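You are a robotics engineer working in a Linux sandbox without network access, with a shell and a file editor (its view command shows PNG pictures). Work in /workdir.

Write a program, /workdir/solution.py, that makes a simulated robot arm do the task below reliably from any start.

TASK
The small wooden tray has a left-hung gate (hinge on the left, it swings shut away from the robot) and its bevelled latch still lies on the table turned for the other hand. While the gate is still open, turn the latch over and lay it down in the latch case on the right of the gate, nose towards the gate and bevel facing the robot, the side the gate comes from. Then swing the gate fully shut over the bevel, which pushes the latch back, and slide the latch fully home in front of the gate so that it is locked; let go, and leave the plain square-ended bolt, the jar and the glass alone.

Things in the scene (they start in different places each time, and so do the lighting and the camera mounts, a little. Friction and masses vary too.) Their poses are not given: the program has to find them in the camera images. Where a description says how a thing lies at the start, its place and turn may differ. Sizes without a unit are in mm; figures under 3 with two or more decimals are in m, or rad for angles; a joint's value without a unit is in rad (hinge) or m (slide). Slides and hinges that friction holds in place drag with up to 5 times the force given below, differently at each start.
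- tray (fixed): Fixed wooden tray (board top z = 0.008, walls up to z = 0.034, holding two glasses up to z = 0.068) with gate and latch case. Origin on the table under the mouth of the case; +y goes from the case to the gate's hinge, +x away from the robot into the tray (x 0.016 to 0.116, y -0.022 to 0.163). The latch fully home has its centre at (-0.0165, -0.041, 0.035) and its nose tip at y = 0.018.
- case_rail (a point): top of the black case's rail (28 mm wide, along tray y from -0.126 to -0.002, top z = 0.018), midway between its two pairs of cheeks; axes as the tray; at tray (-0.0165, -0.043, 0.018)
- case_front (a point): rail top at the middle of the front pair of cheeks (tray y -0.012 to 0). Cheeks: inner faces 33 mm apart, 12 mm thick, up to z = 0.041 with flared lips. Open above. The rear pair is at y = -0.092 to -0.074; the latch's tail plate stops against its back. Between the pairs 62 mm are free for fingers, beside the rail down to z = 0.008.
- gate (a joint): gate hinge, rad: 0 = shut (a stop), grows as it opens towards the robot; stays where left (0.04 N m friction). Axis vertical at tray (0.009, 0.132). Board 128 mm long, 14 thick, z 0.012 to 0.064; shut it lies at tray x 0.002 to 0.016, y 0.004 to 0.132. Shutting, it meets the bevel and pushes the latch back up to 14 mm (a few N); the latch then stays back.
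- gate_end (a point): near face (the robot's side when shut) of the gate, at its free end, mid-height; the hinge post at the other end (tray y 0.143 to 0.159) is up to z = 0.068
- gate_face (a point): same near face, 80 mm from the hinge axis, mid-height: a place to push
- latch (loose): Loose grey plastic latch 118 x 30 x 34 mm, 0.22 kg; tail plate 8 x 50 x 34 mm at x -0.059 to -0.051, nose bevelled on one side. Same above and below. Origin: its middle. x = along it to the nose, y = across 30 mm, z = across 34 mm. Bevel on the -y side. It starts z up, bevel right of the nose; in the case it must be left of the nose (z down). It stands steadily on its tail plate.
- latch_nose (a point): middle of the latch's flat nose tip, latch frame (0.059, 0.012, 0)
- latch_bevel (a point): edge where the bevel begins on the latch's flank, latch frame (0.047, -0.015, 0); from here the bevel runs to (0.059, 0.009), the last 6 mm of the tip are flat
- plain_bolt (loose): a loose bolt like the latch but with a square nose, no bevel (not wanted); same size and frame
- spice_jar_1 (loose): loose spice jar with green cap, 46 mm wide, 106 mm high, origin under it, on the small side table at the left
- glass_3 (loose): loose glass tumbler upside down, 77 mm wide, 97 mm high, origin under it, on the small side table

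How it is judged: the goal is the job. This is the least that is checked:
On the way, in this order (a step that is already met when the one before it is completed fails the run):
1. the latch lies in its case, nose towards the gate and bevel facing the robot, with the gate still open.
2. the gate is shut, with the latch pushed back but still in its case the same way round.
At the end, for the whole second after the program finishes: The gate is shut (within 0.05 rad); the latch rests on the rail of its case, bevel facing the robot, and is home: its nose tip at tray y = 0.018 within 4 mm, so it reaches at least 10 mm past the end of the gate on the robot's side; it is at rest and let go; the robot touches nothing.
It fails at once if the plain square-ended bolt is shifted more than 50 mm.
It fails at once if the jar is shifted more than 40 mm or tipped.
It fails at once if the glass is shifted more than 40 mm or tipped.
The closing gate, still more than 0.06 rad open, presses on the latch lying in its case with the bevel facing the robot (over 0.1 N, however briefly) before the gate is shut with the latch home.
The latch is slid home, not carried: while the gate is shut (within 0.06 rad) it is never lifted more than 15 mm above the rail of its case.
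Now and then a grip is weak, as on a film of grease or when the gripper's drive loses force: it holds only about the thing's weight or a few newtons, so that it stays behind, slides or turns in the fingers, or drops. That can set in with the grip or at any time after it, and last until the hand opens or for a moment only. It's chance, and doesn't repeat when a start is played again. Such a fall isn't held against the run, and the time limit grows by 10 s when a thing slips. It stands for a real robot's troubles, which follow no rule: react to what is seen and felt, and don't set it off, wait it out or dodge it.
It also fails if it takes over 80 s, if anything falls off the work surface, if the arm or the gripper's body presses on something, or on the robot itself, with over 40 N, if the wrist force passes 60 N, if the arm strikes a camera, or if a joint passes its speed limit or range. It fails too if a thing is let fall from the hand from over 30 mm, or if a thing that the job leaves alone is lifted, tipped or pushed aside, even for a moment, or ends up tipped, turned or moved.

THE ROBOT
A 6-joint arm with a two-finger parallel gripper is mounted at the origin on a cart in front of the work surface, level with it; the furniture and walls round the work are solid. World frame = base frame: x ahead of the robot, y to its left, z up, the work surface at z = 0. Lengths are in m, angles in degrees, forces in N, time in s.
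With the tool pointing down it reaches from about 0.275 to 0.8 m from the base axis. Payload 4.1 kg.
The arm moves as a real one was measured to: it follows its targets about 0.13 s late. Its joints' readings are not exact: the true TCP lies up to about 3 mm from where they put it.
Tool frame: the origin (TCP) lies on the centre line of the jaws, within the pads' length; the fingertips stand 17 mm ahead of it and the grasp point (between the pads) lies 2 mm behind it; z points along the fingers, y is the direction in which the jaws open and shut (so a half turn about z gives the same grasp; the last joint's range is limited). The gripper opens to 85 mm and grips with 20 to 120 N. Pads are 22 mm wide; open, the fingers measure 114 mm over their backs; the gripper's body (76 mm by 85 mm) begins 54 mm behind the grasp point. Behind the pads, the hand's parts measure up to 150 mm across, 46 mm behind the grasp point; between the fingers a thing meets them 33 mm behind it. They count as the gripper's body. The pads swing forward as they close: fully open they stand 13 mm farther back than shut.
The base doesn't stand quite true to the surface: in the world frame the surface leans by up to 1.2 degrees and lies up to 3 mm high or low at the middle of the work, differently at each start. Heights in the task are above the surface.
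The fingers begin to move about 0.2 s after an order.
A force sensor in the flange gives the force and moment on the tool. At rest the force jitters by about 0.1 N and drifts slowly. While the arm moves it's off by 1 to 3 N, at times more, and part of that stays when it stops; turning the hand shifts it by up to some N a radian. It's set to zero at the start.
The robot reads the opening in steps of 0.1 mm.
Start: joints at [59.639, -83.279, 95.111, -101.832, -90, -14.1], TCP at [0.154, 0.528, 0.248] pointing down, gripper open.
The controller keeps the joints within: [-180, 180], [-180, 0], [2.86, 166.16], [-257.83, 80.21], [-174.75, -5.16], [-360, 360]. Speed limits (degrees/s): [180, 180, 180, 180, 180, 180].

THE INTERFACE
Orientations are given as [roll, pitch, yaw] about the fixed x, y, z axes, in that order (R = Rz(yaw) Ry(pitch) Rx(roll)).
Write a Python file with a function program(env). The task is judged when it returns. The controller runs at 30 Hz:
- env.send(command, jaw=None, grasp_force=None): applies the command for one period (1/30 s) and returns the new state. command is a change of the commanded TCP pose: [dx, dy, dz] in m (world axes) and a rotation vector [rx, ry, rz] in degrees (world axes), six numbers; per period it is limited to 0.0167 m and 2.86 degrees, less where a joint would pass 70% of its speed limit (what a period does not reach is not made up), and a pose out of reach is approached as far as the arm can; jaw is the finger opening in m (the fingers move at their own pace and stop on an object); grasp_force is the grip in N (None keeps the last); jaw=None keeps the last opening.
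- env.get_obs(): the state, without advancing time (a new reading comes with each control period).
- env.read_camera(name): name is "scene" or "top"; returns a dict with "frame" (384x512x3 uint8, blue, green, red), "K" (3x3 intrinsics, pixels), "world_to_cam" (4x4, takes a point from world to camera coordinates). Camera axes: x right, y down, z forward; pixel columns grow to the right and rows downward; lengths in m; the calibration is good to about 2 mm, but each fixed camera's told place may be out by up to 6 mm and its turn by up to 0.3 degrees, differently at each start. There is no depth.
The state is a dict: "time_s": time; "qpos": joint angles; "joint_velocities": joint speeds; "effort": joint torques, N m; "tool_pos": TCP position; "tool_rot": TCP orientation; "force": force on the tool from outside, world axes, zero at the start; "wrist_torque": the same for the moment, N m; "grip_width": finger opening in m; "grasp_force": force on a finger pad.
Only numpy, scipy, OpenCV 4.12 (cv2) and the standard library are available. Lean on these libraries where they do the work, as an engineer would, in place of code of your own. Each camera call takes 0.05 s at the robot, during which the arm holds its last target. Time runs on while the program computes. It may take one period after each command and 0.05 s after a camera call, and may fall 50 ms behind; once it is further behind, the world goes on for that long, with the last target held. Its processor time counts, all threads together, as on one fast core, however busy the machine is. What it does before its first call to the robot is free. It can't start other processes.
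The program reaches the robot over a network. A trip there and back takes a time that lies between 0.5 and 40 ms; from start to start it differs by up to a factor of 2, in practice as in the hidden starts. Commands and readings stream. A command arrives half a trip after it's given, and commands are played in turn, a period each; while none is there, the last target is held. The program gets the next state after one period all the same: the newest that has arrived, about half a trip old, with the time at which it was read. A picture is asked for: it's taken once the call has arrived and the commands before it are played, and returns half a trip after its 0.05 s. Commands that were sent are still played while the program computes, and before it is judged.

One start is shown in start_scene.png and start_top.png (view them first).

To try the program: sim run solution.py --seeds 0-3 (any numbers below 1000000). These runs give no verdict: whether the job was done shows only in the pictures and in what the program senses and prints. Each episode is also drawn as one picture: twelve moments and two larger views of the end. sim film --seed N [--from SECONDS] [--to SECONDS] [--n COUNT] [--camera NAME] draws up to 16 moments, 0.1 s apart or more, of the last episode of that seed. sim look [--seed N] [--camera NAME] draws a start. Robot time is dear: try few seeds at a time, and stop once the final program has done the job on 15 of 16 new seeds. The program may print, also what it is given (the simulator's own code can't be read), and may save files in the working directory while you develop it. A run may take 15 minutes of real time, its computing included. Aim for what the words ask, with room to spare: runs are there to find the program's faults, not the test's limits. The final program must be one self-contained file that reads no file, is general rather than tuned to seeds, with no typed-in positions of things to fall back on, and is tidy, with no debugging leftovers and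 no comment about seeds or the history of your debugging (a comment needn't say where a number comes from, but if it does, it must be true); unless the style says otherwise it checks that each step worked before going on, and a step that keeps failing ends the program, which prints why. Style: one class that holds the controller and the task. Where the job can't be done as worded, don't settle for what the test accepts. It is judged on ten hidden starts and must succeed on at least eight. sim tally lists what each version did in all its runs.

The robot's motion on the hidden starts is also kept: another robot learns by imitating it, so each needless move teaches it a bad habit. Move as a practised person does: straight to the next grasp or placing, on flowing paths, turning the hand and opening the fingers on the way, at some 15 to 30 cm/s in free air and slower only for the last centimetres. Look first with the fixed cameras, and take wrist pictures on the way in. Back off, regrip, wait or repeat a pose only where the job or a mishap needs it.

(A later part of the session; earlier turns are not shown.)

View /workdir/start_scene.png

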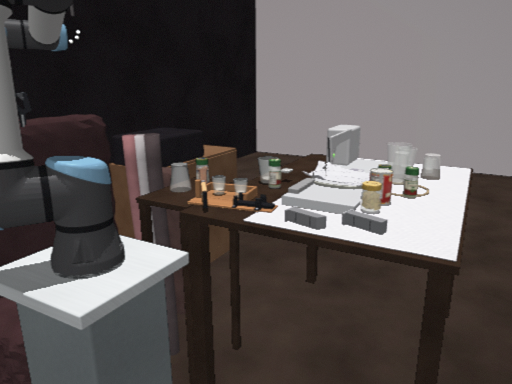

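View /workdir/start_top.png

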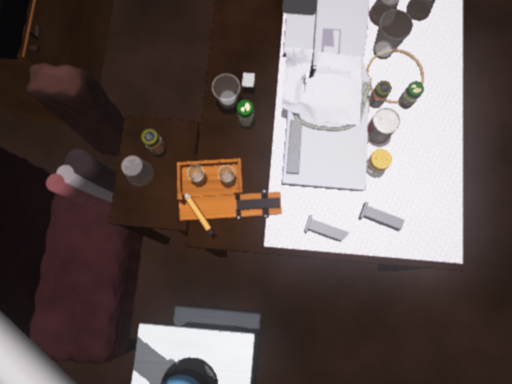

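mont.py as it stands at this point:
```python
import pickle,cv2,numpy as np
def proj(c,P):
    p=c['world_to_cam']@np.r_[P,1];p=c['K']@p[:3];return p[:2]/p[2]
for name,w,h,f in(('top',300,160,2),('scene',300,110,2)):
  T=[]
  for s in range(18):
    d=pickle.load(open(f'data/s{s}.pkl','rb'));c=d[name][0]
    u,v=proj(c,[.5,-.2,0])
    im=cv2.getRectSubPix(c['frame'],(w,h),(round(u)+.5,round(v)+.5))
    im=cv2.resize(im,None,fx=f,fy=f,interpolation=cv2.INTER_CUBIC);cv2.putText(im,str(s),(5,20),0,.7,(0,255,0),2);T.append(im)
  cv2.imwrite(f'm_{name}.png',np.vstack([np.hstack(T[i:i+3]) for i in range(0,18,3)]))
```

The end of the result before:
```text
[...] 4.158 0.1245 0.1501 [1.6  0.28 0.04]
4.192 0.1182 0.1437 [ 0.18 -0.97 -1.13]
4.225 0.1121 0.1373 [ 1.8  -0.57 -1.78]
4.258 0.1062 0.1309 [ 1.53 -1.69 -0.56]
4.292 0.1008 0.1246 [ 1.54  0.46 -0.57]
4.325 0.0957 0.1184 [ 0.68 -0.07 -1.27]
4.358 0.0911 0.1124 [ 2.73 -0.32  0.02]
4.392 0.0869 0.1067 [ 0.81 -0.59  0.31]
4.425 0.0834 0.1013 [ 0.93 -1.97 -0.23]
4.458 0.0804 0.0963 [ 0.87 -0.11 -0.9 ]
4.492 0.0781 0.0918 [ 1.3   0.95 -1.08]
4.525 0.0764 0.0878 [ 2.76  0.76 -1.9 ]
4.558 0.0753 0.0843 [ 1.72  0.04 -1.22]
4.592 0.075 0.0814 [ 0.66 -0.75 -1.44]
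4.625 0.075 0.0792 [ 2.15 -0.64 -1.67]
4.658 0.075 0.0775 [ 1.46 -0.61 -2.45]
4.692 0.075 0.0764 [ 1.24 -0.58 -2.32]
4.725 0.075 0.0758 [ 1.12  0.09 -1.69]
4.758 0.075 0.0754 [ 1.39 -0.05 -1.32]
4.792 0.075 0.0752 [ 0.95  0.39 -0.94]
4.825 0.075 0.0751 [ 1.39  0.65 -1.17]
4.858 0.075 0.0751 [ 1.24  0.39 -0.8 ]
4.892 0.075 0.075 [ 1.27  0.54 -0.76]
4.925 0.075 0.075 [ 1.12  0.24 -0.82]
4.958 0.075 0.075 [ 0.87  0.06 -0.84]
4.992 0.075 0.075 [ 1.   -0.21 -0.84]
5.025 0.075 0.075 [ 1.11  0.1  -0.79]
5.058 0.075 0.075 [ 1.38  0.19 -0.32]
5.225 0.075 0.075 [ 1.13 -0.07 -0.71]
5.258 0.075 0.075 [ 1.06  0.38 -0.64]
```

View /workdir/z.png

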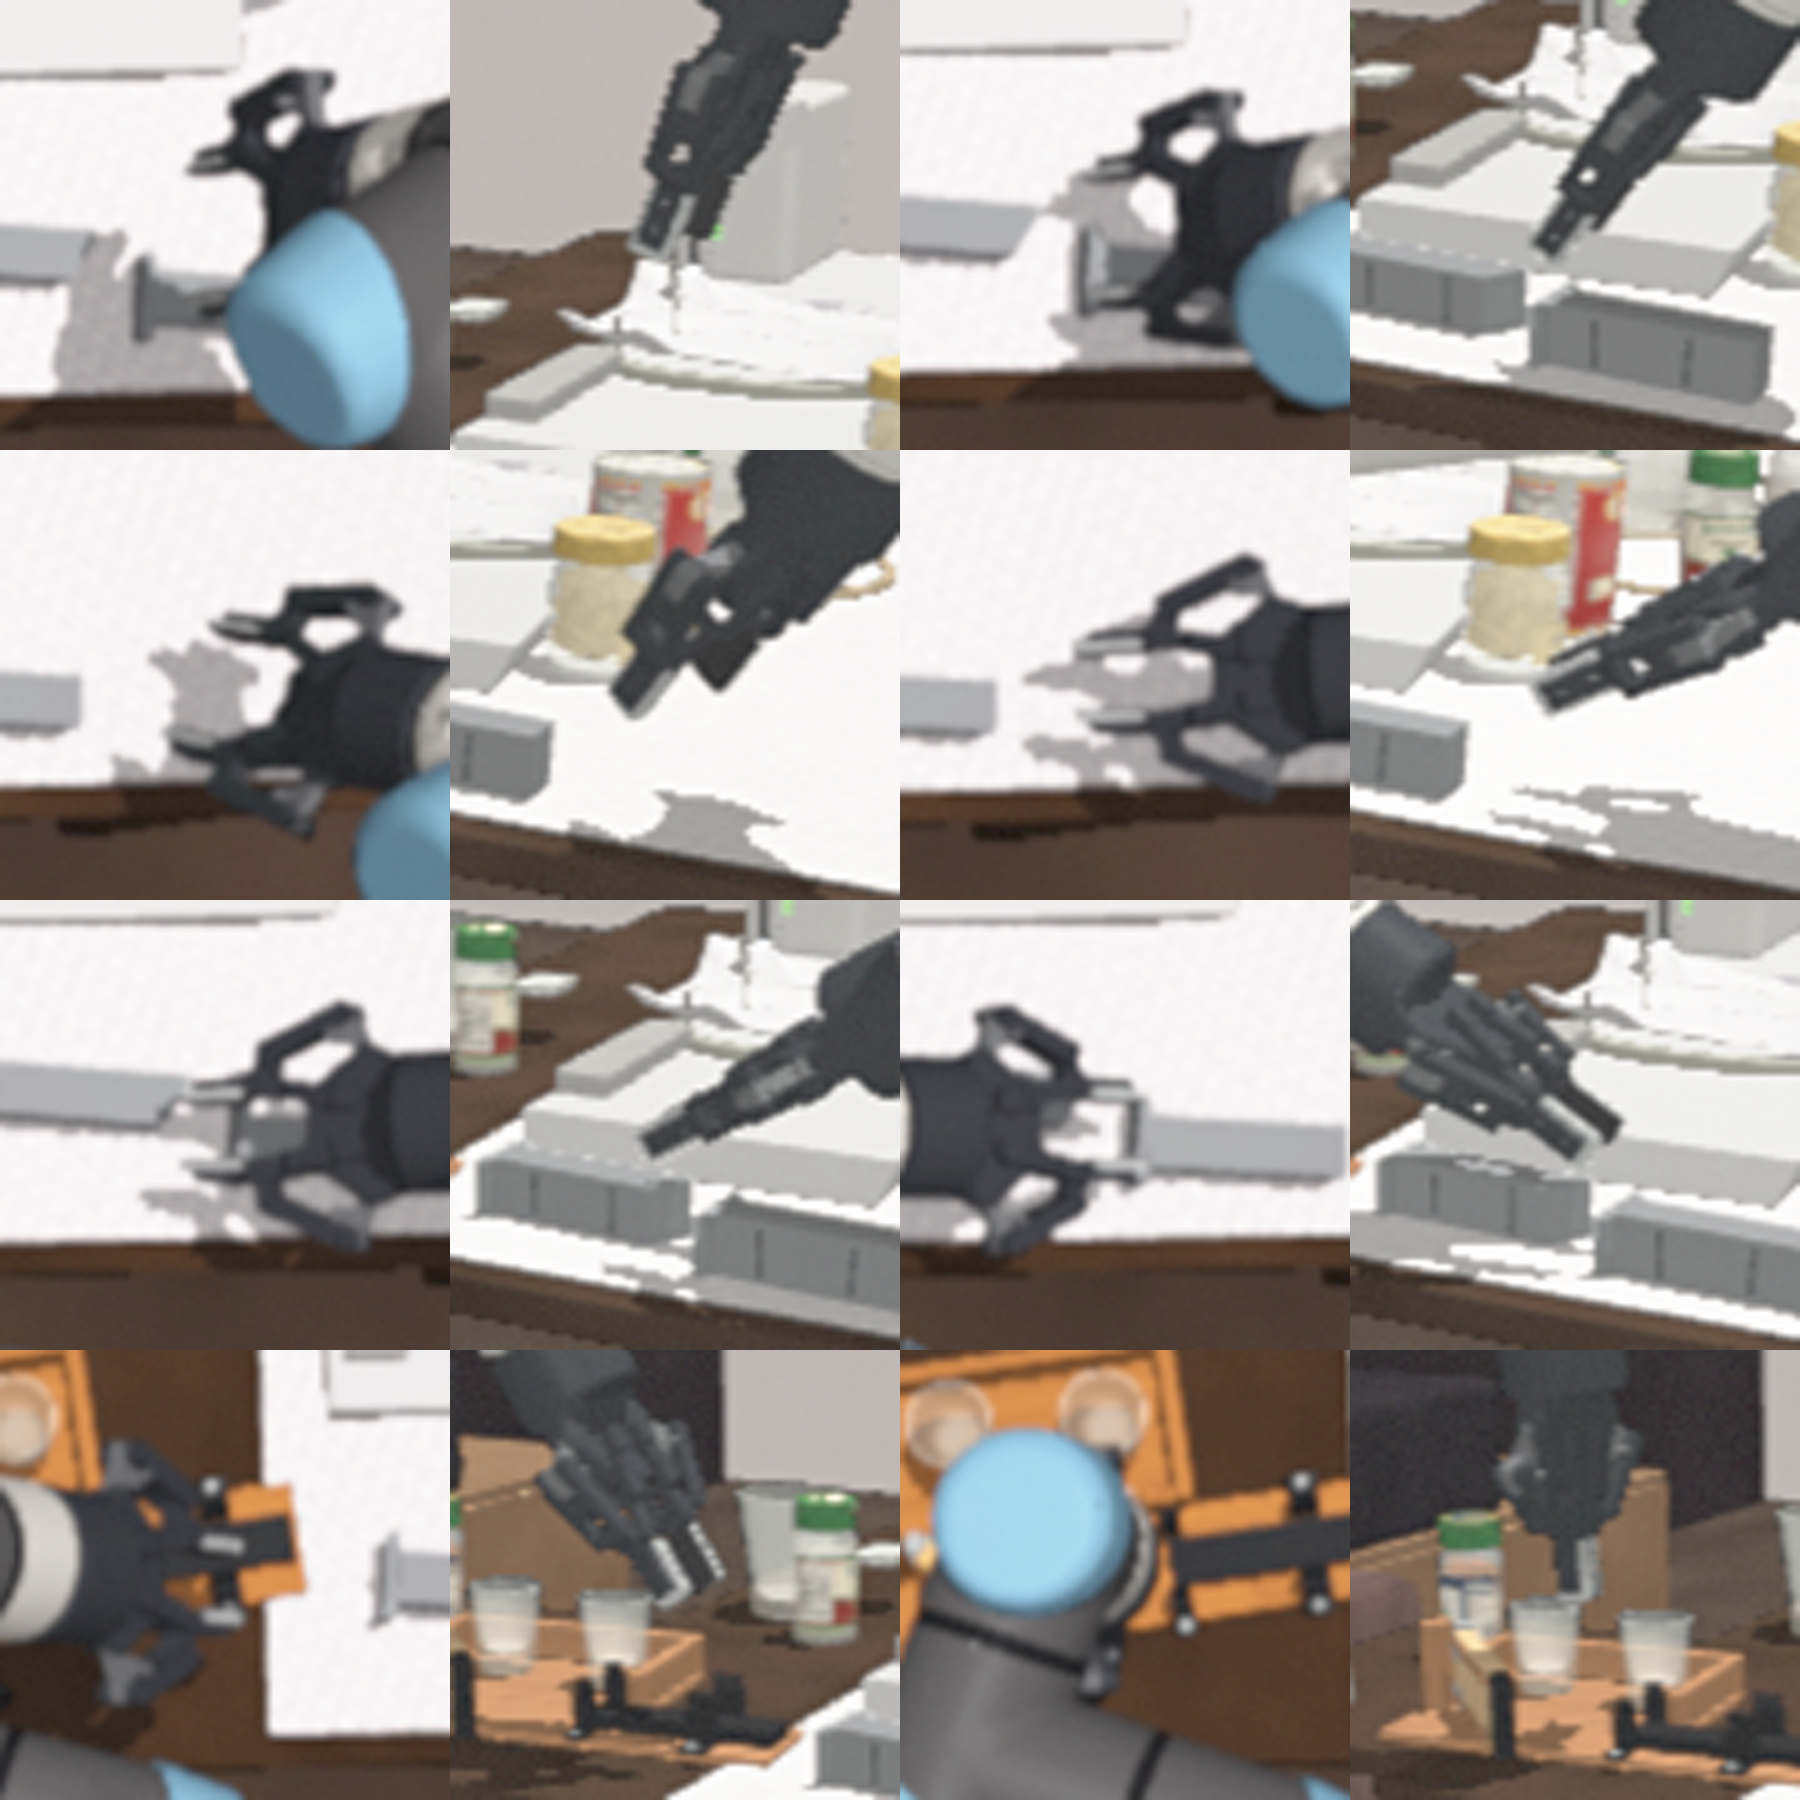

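```bash
cd /workdir; cat > vis.py <<'E'
import cv2
import numpy as np
from scipy.spatial.transform import Rotation, Slerp

cv2.setNumThreads(1)
MM = 1e-3
X, Y, Z = np.eye(3)
CAMERAS = ("top", "scene")

def pose(position=(0, 0, 0), rotation=np.eye(3)):
    T = np.eye(4)
    T[:3, :3], T[:3, 3] = rotation, position
    return T

def turn(axis, degrees):
    return cv2.Rodrigues(np.radians(degrees) * np.asarray(axis, float))[0]

def apply(T, points):
    return np.asarray(points) @ T[:3, :3].T + T[:3, 3]

def prism(outline, low, high):
    return np.array([(x, y, z) for z in (low, high) for x, y in outline]) * MM

def box(x0, x1, y0, y1, z0, z1):
    return prism([(x1, y0), (x1, y1), (x0, y1), (x0, y0)], z0, z1)

def placed(T, solids):
    return [(apply(T, corners), paint) for corners, paint in solids]

UNSURE, HAND, PAD, BLACK = 1, 2, 3, 4
GREY, WOOD, PALE, PAINTS = 8, 16, 24, 32
TP=dict(x0=-50,y0=-5,y1=163,cx0=-49,cx1=16,cy0=-130,w=8,ch=46,ge=116)
HP=dict(r=37.5,bz=-105,bw=42,bx=30,bx2=20,bt=-72,sw=19,sr=6,cw=13,cr=5,dw=13,dr=8,fw=13,fr=6,pt=14,pb=10,tip=38)

def latch_solids(bevel=12.0):
    body = prism([(59, 9), (59, 15), (-51, 15), (-51, -15), (59 - bevel, -15)], -17, 17)
    return [(box(-59, -51, 15, 25, -17, 17), GREY), (box(-59, -51, -15, 15, -17, 17), GREY),(body, GREY),
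            (box(-59, -51, -25, -15, -17, 17), GREY)]

def tray_solids(t=TP):
    w=t['w']
    ring = [(np.cos(a), np.sin(a)) for a in np.radians(np.arange(0, 360, 45))]
    return [(box(0, 116, -22, 163, 0, 8), WOOD),(box(t['x0'], 16, t['y0'], t['y1'], 0, 8), WOOD), (box(t['cx0'], t['cx1'], t['cy0'], 0, 0, 8), WOOD),
            (box(116-w, 116, -22, 163, 8, 34), WOOD), (box(16, 116, 163-w, 163, 8, 34), WOOD),
            (box(16, 116, -22, -22+w, 8, 34), WOOD), (box(1, 17, 143, 159, 8, 68), WOOD),
            (prism(np.array(ring)*27+(66,25),12,70),UNSURE),(prism(np.array(ring)*27+(66,108),12,70),UNSURE),
            (box(0, 12, -12, 0, 8, t['ch']), BLACK), (box(0, 12, -92, -74, 8, t['ch']), BLACK),
            (box(-30.5, -2.5, -126, -2, 8, 18), BLACK),
            (box(-45, -33, -12, 0, 8, t['ch']), BLACK), (box(-45, -33, -92, -74, 8, t['ch']), BLACK)]

def gate_solids(angle,t=TP):
    return placed(pose((.009,.132,0),turn(Z,-angle)),[(box(-7,7,-t['ge'],0,12,64),PALE),(box(-7,7,-128,-t['ge'],12,64),BLACK),(box(-8,8,-8,8,60,68),UNSURE)])

def hand_solids(opening,h=HP):
    def bar(a, b, radius, half):
        along = (b - a) / np.linalg.norm(b - a) * radius
        across = np.array([-along[1], along[0]])
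        ends = [a - along, a + across, a - across, b + along, b + across, b - across]
        return np.array([(x, *p) for x in (-half, half) for p in ends]) * MM
    half = opening / MM / 2
    link = np.array([half - 5.7, np.sqrt(57.5**2 - (half - 5.7)**2)])
    swing = np.arctan2(link[1], link[0]) - np.radians(56.7)
    inner, outer = np.array([13.2, -84.1]), np.array([30.6, -90.1])
    knuckle = inner + link
    elbow = outer + 31.7 * np.array([np.cos(swing), np.sin(swing)])
    heel = knuckle + (18, -6.5)
    z = knuckle[1] + 7
    finger = [(box(-11, 11, half, half + 5, z, z + h['tip']), PAD),(box(-11, 11, half+5, half + h['pt'], z - 4, z + h['tip']-1), HAND),
              (bar(inner, knuckle, h['sr'], h['sw']), HAND), (bar(outer, elbow, h['dr'], h['dw']), HAND),
              (bar(elbow, heel, h['cr'], h['cw']), HAND), (bar(heel, knuckle, h['fr'], h['fw']), HAND)]
    ring = [(h['r'] * np.cos(a), h['r'] * np.sin(a)) for a in np.radians(np.arange(0, 360, 22.5))]
    body = [(prism(ring, -145, h['bz']), HAND), (np.vstack([box(-h['bx'], h['bx'], -30, 30, -110, -100),box(-h['bx2'],h['bx2'],-h['bw'],h['bw'],-100,-90),box(-h['bx'],h['bx'],-18,18,-100,h['bt'])]), HAND),
       (prism(np.array(ring)*1.4,-230,-138),UNSURE)]
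    return finger, placed(pose(rotation=turn(Z, 180)), finger) + body

def project(cam, points):
    p = apply(cam['world_to_cam'], points) @ cam['K'].T
    return p[..., :2] / p[..., 2:]

FINE=4
def draw(cam, solids, origin, size):
    canvas = np.zeros((size[1] * FINE, size[0] * FINE), np.uint8)
    pixels = (project(cam, np.vstack([c for c, _ in solids])) - origin + 0.5) * FINE - 0.5
    pixels = np.round(pixels * 16).astype(np.int32)
    for corners, paint in solids:
        p, pixels = pixels[:len(corners)], pixels[len(corners):]
        if paint < GREY:
            cv2.fillConvexPoly(canvas, cv2.convexHull(p), paint, shift=4)
            continue
        n = len(p) // 2
        faces = [p[[i, (i + 1) % n, (i + 1) % n + n, i + n]] for i in range(n)] + [p[n - 1::-1].copy(), p[n:]]
        for shade, face in zip([*range(n), 6, 7], faces):
            if cv2.contourArea(face, True) < 0:
                cv2.fillConvexPoly(canvas, face, paint + shade, shift=4)
    return canvas

BLUR=.6
def soften(fine, size):
    return cv2.GaussianBlur(cv2.resize(fine, size, interpolation=cv2.INTER_AREA).astype(np.float32), (5, 5), BLUR)

def compare(cam, solids, variants, shift, hidden, dbg=None):
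    pixels = project(cam, np.vstack([c for c, paint in solids if paint != UNSURE])) + shift
    low = np.clip(pixels.min(0).astype(int) - 6, 0, (500, 372))
    high = np.clip(pixels.max(0).astype(int) + 8, low + 12, (512, 384))
    size, window = tuple(high - low), np.s_[low[1]:high[1], low[0]:high[0]]
    image, empty = cam['image'][window], cam['empty'][window]
    labels = draw(cam, solids, low - shift, size)
    cover = {k: soften(cv2.compare(labels, int(k), cv2.CMP_EQ), size) / 255 for k in np.flatnonzero(cv2.calcHist([labels],[0],None,[PAINTS],[0,PAINTS])) if k}
    unsure = cover.pop(UNSURE, np.zeros(size[::-1], np.float32))
    if hidden:
        unsure = unsure + soften(draw(cam, [(c, UNSURE) for c in hidden], low - shift, size), size)
    valid = (unsure < 0.05).astype(np.float32)
    share = np.stack(list(cover.values()), -1)
    inside = share.sum(-1)
    outside = valid * (inside < 0.004)
    spread = lambda a: cv2.GaussianBlur(a, (0, 0), 1.3) + 0.01 * cv2.blur(a, (15, 15))
    background = empty * (spread(image * outside[..., None]) + 1e-3) / (spread(empty * outside[..., None]) + 1e-3)
    own = (image - (1 - inside[..., None]) * background).reshape(-1, 3)
    share = share.reshape(len(own), -1)
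    weight = valid = (valid * (inside > 0.004)).ravel()
    mean = (image.reshape(-1,3)*valid[:,None]).sum(0)/(valid.sum()+1e-6)
    for _ in range(3):
        weighted = share.T * weight
        colours = mean + np.linalg.solve(weighted @ share + 0.05 * np.eye(len(cover)), weighted @ (own-inside.reshape(-1,1)*mean))
        colours = np.clip(colours, 0, 255)
        error = own - share @ colours
        square = (error**2).mean(1)
        weight = valid / (1 + square / 18**2)
    palette = np.zeros((256, 4), np.uint8)
    palette[list(cover)] = np.c_[colours, np.full(len(cover), 255)]
    palette = palette.view(np.uint32).ravel()
    def picture(lab):
        soft = soften(palette.take(lab).view(np.uint8).reshape(*lab.shape, 4), size)
        return (soft[..., :3] - soft[..., 3:] / 255 * background).ravel()
    slopes = [picture(draw(cam, a, low - shift, size)) - picture(draw(cam, b, low - shift, size)) for a, b in variants]
    slopes += [(picture(np.roll(labels, 1, axis)) - picture(np.roll(labels, -1, axis))) * FINE for axis in (1, 0)]
    slopes = np.array(slopes) / 2
    weighted = slopes * np.repeat(weight, 3).astype(np.float32) / 25**2
    if dbg is not None: dbg.append((image, image-(error*valid[:,None]).reshape(image.shape), 128+3*(error*valid[:,None]).reshape(image.shape)))
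    return weighted @ slopes.T, weighted @ error.ravel(), (valid * np.log1p(square / 18**2)).sum() / (valid.sum()+1e-6)

def fit(cams, model, start, step, spread, shift_spread, hidden=None, rounds=10, shifts=None, dbg=None):
    n = len(start)
    start, step = np.array(start, float), np.array(step, float)
    prior = 1 / np.r_[np.array(spread) / step, np.repeat(shift_spread, 2)]**2
    state = np.zeros(n + 4)
    if shifts is not None: state[n:]=np.ravel(shifts)
    for it in range(rounds):
        values = start + state[:n] * step
        solids, variants = model(values), [(model(values + d), model(values - d)) for d in np.diag(step)]
        H, g, cost = np.diag(prior), -prior * state, []
        if dbg is not None: dbg.clear()
        for i, name in enumerate(CAMERAS):
            used = np.r_[:n, n + 2 * i, n + 2 * i + 1].astype(int)
            h, b, c = compare(cams[name], solids, variants, state[used[-2:]], hidden and hidden[name], dbg)
            H[np.ix_(used, used)] += h
            g[used] += b
            cost.append(c)
        change = np.linalg.solve(H, g)
        state += np.clip(1.3 * change, -3, 3)
        if np.abs(change[:n]).max(initial=0) < 0.12 and np.abs(change[n:]).max()<.05:
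            break
    return start + state[:n] * step, state[n:].reshape(2, 2), cost, it

def prep(c,bg=None):
    c=dict(c);c['image']=np.sqrt(c['frame']*np.float32(255))
    c['empty']=np.full_like(c['image'],200) if bg is None else np.sqrt(bg['frame']*np.float32(255))+1
    return c

GRID=.003
def plan_view(cam,image,height):
    P = cam['K'] @ cam['world_to_cam'][:3] @ np.array([[GRID, 0, .25], [0, GRID, -.75], [0, 0, height], [0, 0, 1]])
    return cv2.warpPerspective(image, P, (170, 400), flags=cv2.INTER_LINEAR | cv2.WARP_INVERSE_MAP)

def coarse_tray(cam):
    b,g,r=cv2.split(plan_view(cam,cam['frame'],.015).astype(np.float32))
    wood=np.clip((r-b-35)/40,0,1)
    best=[]
    for yaw in range(-40,41,4):
        t=np.zeros((121,121),np.float32)
        for c,paint in placed(pose(rotation=turn(Z,yaw)),tray_solids()):
            cv2.fillConvexPoly(t,cv2.convexHull(np.round(c[:,:2]/GRID+60).astype(np.int32)),float(paint==WOOD))
        _,s,_,at=cv2.minMaxLoc(cv2.filter2D(wood,-1,t-.3*(cv2.dilate(t,np.ones((11,11)))),borderType=cv2.BORDER_CONSTANT))
        best.append((s/t.sum(),.25+at[0]*GRID,-.75+at[1]*GRID,yaw))
    return max(best)

def coarse_bolts(cam):
    g=plan_view(cam,cam['image'],.030).mean(2)
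    gx,gy=cv2.Sobel(g,-1,1,0)/8,cv2.Sobel(g,-1,0,1)/8
    norm=np.hypot(gx,gy)+3
    gx,gy=gx/norm,gy/norm
    edges=[((0,1),[(x,15) for x in range(-42,55,12)]),((0,-1),[(x,-16) for x in range(-42,45,12)]),((-1,0),[(-59,y) for y in range(-20,21,10)]),((1,0),[(56,-8),(57,0),(59,8),(-51,22),(-51,-22)])]
    S=[];yaws=np.arange(0,360,5);h,w=g.shape
    for yaw in yaws:
        R=turn(Z,yaw)[:2,:2];s=np.zeros_like(g)
        for nrm,pts in edges:
            nx,ny=(R@nrm).astype(np.float32);e=np.pad(gx*nx+gy*ny-.5*np.abs(gx*ny-gy*nx),25)
            for u,v in np.round(np.array(pts)@R.T*MM/GRID).astype(int)+25: s+=e[v:v+h,u:u+w]
        S.append(s/27)
    S=np.array(S);m=S.max(0);out=[]
    for k in range(3):
        _,s,_,at=cv2.minMaxLoc(m);yaw=yaws[S[:,at[1],at[0]].argmax()];out.append((s,.25+at[0]*GRID,-.75+at[1]*GRID,yaw))
        d=np.round(turn(Z,yaw)[:2,0]*15).astype(int)
        cv2.line(m,at-d,at+d,0,24)
    return out

def show(rows,fn,f=4,cols=2):
    T=[]
    for dbg in rows:
        for tr in dbg:
            T.append(cv2.resize(np.clip(np.hstack(tr),0,255).astype('u1'),None,fx=f,fy=f,interpolation=cv2.INTER_NEAREST))
    h=max(t.shape[0] for t in T);w=max(t.shape[1] for t in T)
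    T=[np.pad(t,((0,h-t.shape[0]),(0,w-t.shape[1]),(0,0))) for t in T]
    cv2.imwrite(fn,np.vstack([np.hstack(T[i:i+cols]) for i in range(0,len(T),cols)]))
E
cat > t1.py <<'E'
from vis import *
import pickle,time
np.set_printoptions(precision=4,suppress=True,linewidth=200)
rows=[];rows2=[];PP=[]
for s in range(20):
    d=pickle.load(open(f'data/s{s}.pkl','rb'));cams={n:prep(d[n][0]) for n in CAMERAS}
    t0=time.time();c=coarse_tray(cams['top']);b=coarse_bolts(cams['top']);t1=time.time()
    T=pose((c[1],c[2],0),turn(Z,c[3]))
    def br(a):
        p=project(cams['top'],apply(T@pose((.009,.132,0),turn(Z,-a)),[(0,-r*MM,.064) for r in range(30,115,5)])).round().astype(int)
        return cams['top']['image'][p[:,1],p[:,0],1].mean()
    a=max(range(0,110),key=br)
    dbg=[]
    def model(v):
        t=dict(zip(TP,v[4:]));return placed(pose((v[0],v[1],0),turn(Z,v[2])),tray_solids(t)+gate_solids(v[3],t))
    r=fit(cams,model,[*c[1:],a,*TP.values()],[MM,MM,.6,.8]+[1]*len(TP),[.02,.02,10,10]+[5]*len(TP),[.01,4],dbg=dbg,rounds=15);rows.append(dbg);PP.append(r[0][4:])
    t2=time.time();dbg=[]
    bb=sorted(b[:2],key=lambda q:-q[1])
    def model(v): return sum((placed(pose(q[:3],turn(Z,q[3])),latch_solids(q[4])) for q in v.reshape(2,5)),[])
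    r2=fit(cams,model,np.ravel([(q[1],q[2],.017,q[3],6) for q in bb]),[MM,MM,MM,1,2]*2,[.02,.02,.002,10,10]*2,[.01,4],dbg=dbg,shifts=r[1]);rows2.append(dbg)
    print(s,np.array(c),a,r[0][:4],r[1][1],np.array(r[2]),r[3]);print('    ',np.array(b)[:,0],r2[0],r2[1][1],np.array(r2[2]),r2[3],'t %.2f %.2f %.2f'%(t1-t0,t2-t1,time.time()-t2))
print(dict(zip(TP,np.median(PP,0).round(1))),np.std(PP,0))
show([rows[i] for i in (0,6,11,14)],'z.png',3);show([rows2[i] for i in (3,6,11,13,15)],'z2.png',3)
E
OPENBLAS_NUM_THREADS=1 python3 t1.py
```

View /workdir/z.png

View /workdir/z2.png

```text
0 [ 0.6    0.511 -0.102 -8.   ] 61 [ 0.5102 -0.1015 -8.5263 59.7333] [ 0.4725 -1.2424] [0.2757 0.3223] 14
     [0.7868 0.7565 0.6132] [  0.4993  -0.4943   0.0092 267.2992   0.8061   0.4452  -0.3765   0.0113 251.6606  13.4404] [ 0.7155 -3.1435] [0.188  0.2013] 9 t 0.22 0.92 0.25
1 [ 0.6139  0.496  -0.045   8.    ] 48 [ 0.4959 -0.0463  7.4779 48.7261] [ 3.0821 -0.6626] [0.2387 0.3589] 14
     [0.7101 0.7078 0.6202] [  0.4649  -0.2787   0.0191 264.4748  13.9561   0.4324  -0.4221   0.0195 265.8152   1.7249] [ 4.5729 -0.6604] [0.2002 0.1988] 6 t 0.17 0.81 0.19
2 [ 0.6003  0.496  -0.096  -8.    ] 55 [ 0.4958 -0.0984 -6.9909 55.4812] [-2.1382  0.544 ] [0.5024 0.5203] 14
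     [0.6555 0.6323 0.5644] [  0.561   -0.1475   0.0195 360.16    29.5855   0.451   -0.5268   0.0111 258.6523   8.5811] [-1.2043  0.0044] [1.3888 0.5842] 9 t 0.16 0.85 0.60
3 [ 0.636  0.484 -0.108  0.   ] 46 [ 0.4829 -0.1085  1.5488 45.5165] [-2.4204  1.0153] [0.1761 0.4067] 14
     [0.7043 0.6946 0.5383] [  0.5128  -0.3709   0.0176 257.7176   0.1008   0.4367  -0.3387   0.0161 273.3262  14.3438] [-3.0303  0.2845] [0.1068 0.209 ] 9 t 0.18 0.94 0.26
4 [ 0.6157  0.514  -0.081  -8.    ] 54 [ 0.5121 -0.0831 -7.4593 54.9487] [-0.0074 -1.026 ] [0.2194 0.3897] 14
     [0.753  0.7449 0.6395] [  0.5125  -0.3338   0.0169 257.4972   0.4668   0.4389  -0.3438   0.0182 266.6842  13.6776] [ 0.1656 -2.9312] [0.0906 0.1521] 9 t 0.18 0.90 0.22
5 [ 0.6153  0.511  -0.063  -4.    ] 42 [ 0.5109 -0.0642 -4.1172 43.7142] [-0.7413 -0.0953] [0.2127 0.4267] 14
     [0.6962 0.6823 0.5439] [  0.5236  -0.3482   0.0154 257.34    -1.4808   0.423   -0.3635   0.0159 243.9889   7.6609] [ 0.093  -0.1177] [0.1977 0.291 ] 5 t 0.17 0.81 0.16
6 [ 0.6056  0.505  -0.096  -4.    ] 61 [ 0.5029 -0.0974 -2.0397 62.6998] [-1.3938 -2.6603] [0.2022 0.3443] 8
     [0.7014 0.6577 0.6282] [  0.5066  -0.4478   0.0193 265.5615  11.6511   0.4286  -0.3527   0.0204 244.2195   5.4408] [-2.1513 -2.7145] [0.0871 0.2008] 9 t 0.16 0.54 0.33
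7 [ 0.6154  0.508  -0.057  -4.    ] 50 [ 0.5068 -0.0566 -4.7815 48.784 ] [-0.2991  0.2281] [0.1991 0.3183] 14
     [0.7633 0.7623 0.5673] [  0.5152  -0.3216   0.0154 275.5339  12.9772   0.4334  -0.3889   0.0129 250.918   -0.5851] [0.096  0.1943] [0.2037 0.2237] 9 t 0.18 0.89 0.29
8 [ 0.6147  0.493  -0.051   4.    ] 60 [ 0.4927 -0.0532  4.9656 60.3371] [ 0.2223 -1.0917] [0.2493 0.283 ] 14
     [0.7247 0.6711 0.575 ] [  0.5173  -0.3775   0.019  249.9851   0.3503   0.4231  -0.3663   0.0195 246.382   -1.5269] [-0.2275 -2.2093] [0.1508 0.2457] 9 t 0.19 0.93 0.26
9 [ 0.6077  0.523  -0.096   4.    ] 56 [ 0.5218 -0.0979  4.6355 57.4461] [-1.8908 -0.3241] [0.3175 0.444 ] 13
     [0.6973 0.6608 0.5881] [  0.485   -0.4099   0.0223 230.3123   7.9215   0.4371  -0.3358   0.022  244.6471   3.745 ] [-1.0395 -0.1801] [0.1534 0.2669] 9 t 0.16 0.80 0.28
10 [ 0.6138  0.52   -0.102  -8.    ] 52 [ 0.5184 -0.1028 -6.3529 52.6517] [ 0.7454 -2.641 ] [0.1872 0.2543] 14
     [0.7335 0.6884 0.6235] [  0.5125  -0.3338   0.0155 263.1691  -2.4422   0.4303  -0.359    0.0171 259.3438  10.3954] [ 1.741  -3.1505] [0.14   0.1037] 9 t 0.17 0.94 0.26
11 [ 0.5957  0.478  -0.084  -8.    ] 46 [ 0.4762 -0.0865 -7.973  46.268 ] [0.3838 1.9054] [0.4146 0.3836] 14
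     [0.7804 0.7623 0.637 ] [  0.4965  -0.3831   0.0118 248.687    1.1225   0.4183  -0.3663   0.0121 265.3839  15.2608] [-0.115  -1.4052] [0.1451 0.1816] 9 t 0.19 0.97 0.27
12 [ 0.6088  0.493  -0.048  -8.    ] 51 [ 0.4901 -0.0498 -5.6518 50.1746] [1.2883 0.4737] [0.1916 0.426 ] 14
     [0.7335 0.6485 0.5537] [  0.5009  -0.4242   0.0183 276.1064  11.5315   0.4222  -0.3447   0.0153 246.6791   1.4305] [ 1.9955 -1.6682] [0.2195 0.2713] 9 t 0.18 0.80 0.20
13 [ 0.6237  0.52   -0.057  -4.    ] 44 [ 0.5194 -0.0581 -4.2512 44.6094] [-0.6489 -0.5507] [0.1752 0.3614] 14
     [0.7139 0.6707 0.5425] [  0.5293  -0.3707   0.017  246.5622  -0.646    0.4419  -0.3249   0.0182 276.1898  12.924 ] [ 0.0044 -1.0475] [0.0829 0.1938] 9 t 0.13 0.77 0.24
14 [ 0.6053  0.514  -0.084   4.    ] 56 [ 0.5107 -0.088   6.5242 56.3211] [ 0.2315 -1.0215] [0.1865 0.2445] 6
     [0.7631 0.643  0.5128] [  0.4983  -0.152    0.0156 277.0985  -5.9298   0.4943  -0.3543   0.0181 253.2581  16.3295] [ 2.0014 -0.5761] [1.3253 0.9   ] 9 t 0.16 0.39 0.28
15 [ 0.601  0.508 -0.057 -8.   ] 52 [ 0.5062 -0.0596 -7.9412 53.8696] [2.6957 0.3967] [0.2117 0.4075] 14
     [0.6257 0.6239 0.5183] [  0.5182  -0.3565   0.0139 262.9621  -0.858    0.4374  -0.308    0.0146 266.4737  10.5815] [3.7174 0.4822] [0.1153 0.2492] 7 t 0.17 0.82 0.19
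16 [ 0.6153  0.502  -0.093  -4.    ] 56 [ 0.4997 -0.0939 -2.632  55.2733] [-0.3033 -0.9406] [0.2697 0.4999] 14
     [0.6889 0.6049 0.5523] [  0.5141  -0.3811   0.0196 245.2911  17.8944   0.4775  -0.1542   0.0124 267.6365  -8.1642] [-0.633  -2.4256] [1.2405 1.111 ] 9 t 0.17 0.84 0.34
17 [ 0.6007  0.511  -0.105  -4.    ] 47 [ 0.5078 -0.1063 -2.4608 47.0285] [ 0.197  -1.3977] [0.2128 0.3572] 14
     [0.7055 0.6824 0.6428] [  0.5097  -0.3457   0.014  269.1965  12.5186   0.4171  -0.3612   0.0141 246.4157   2.603 ] [ 0.262  -2.2933] [0.1382 0.1765] 8 t 0.18 0.83 0.23
18 [ 0.6111  0.499  -0.063  -8.    ] 63 [ 0.497  -0.0649 -7.052  62.4898] [ 2.7577 -0.2011] [0.2375 0.3011] 14
     [0.7856 0.7629 0.6171] [  0.4925  -0.3955   0.0148 258.0969  12.5981   0.4287  -0.3458   0.014  272.9038   1.4407] [ 3.7222 -0.9691] [0.1376 0.1417] 8 t 0.17 0.87 0.22
19 [ 0.6221  0.502  -0.045  -8.    ] 47 [ 0.4993 -0.0481 -7.4984 48.9   ] [-0.7029  1.8416] [0.1766 0.31  ] 14
     [0.7984 0.7614 0.5966] [  0.5241  -0.2708   0.0121 254.1327  10.8309   0.4337  -0.3346   0.0102 256.3743  -0.5391] [0.1841 0.2535] [0.1809 0.1778] 9 t 0.18 0.82 0.26
{'x0': np.float64(-49.4), 'y0': np.float64(-2.3), 'y1': np.float64(163.2), 'cx0': np.float64(-48.8), 'cx1': np.float64(16.0), 'cy0': np.float64(-127.4), 'w': np.float64(9.3), 'ch': np.float64(38.5), 'ge': np.float64(112.6)} [0.3739 2.362  0.709  0.9421 0.9318 0.4492 0.5408 1.4283 0.7707]
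```

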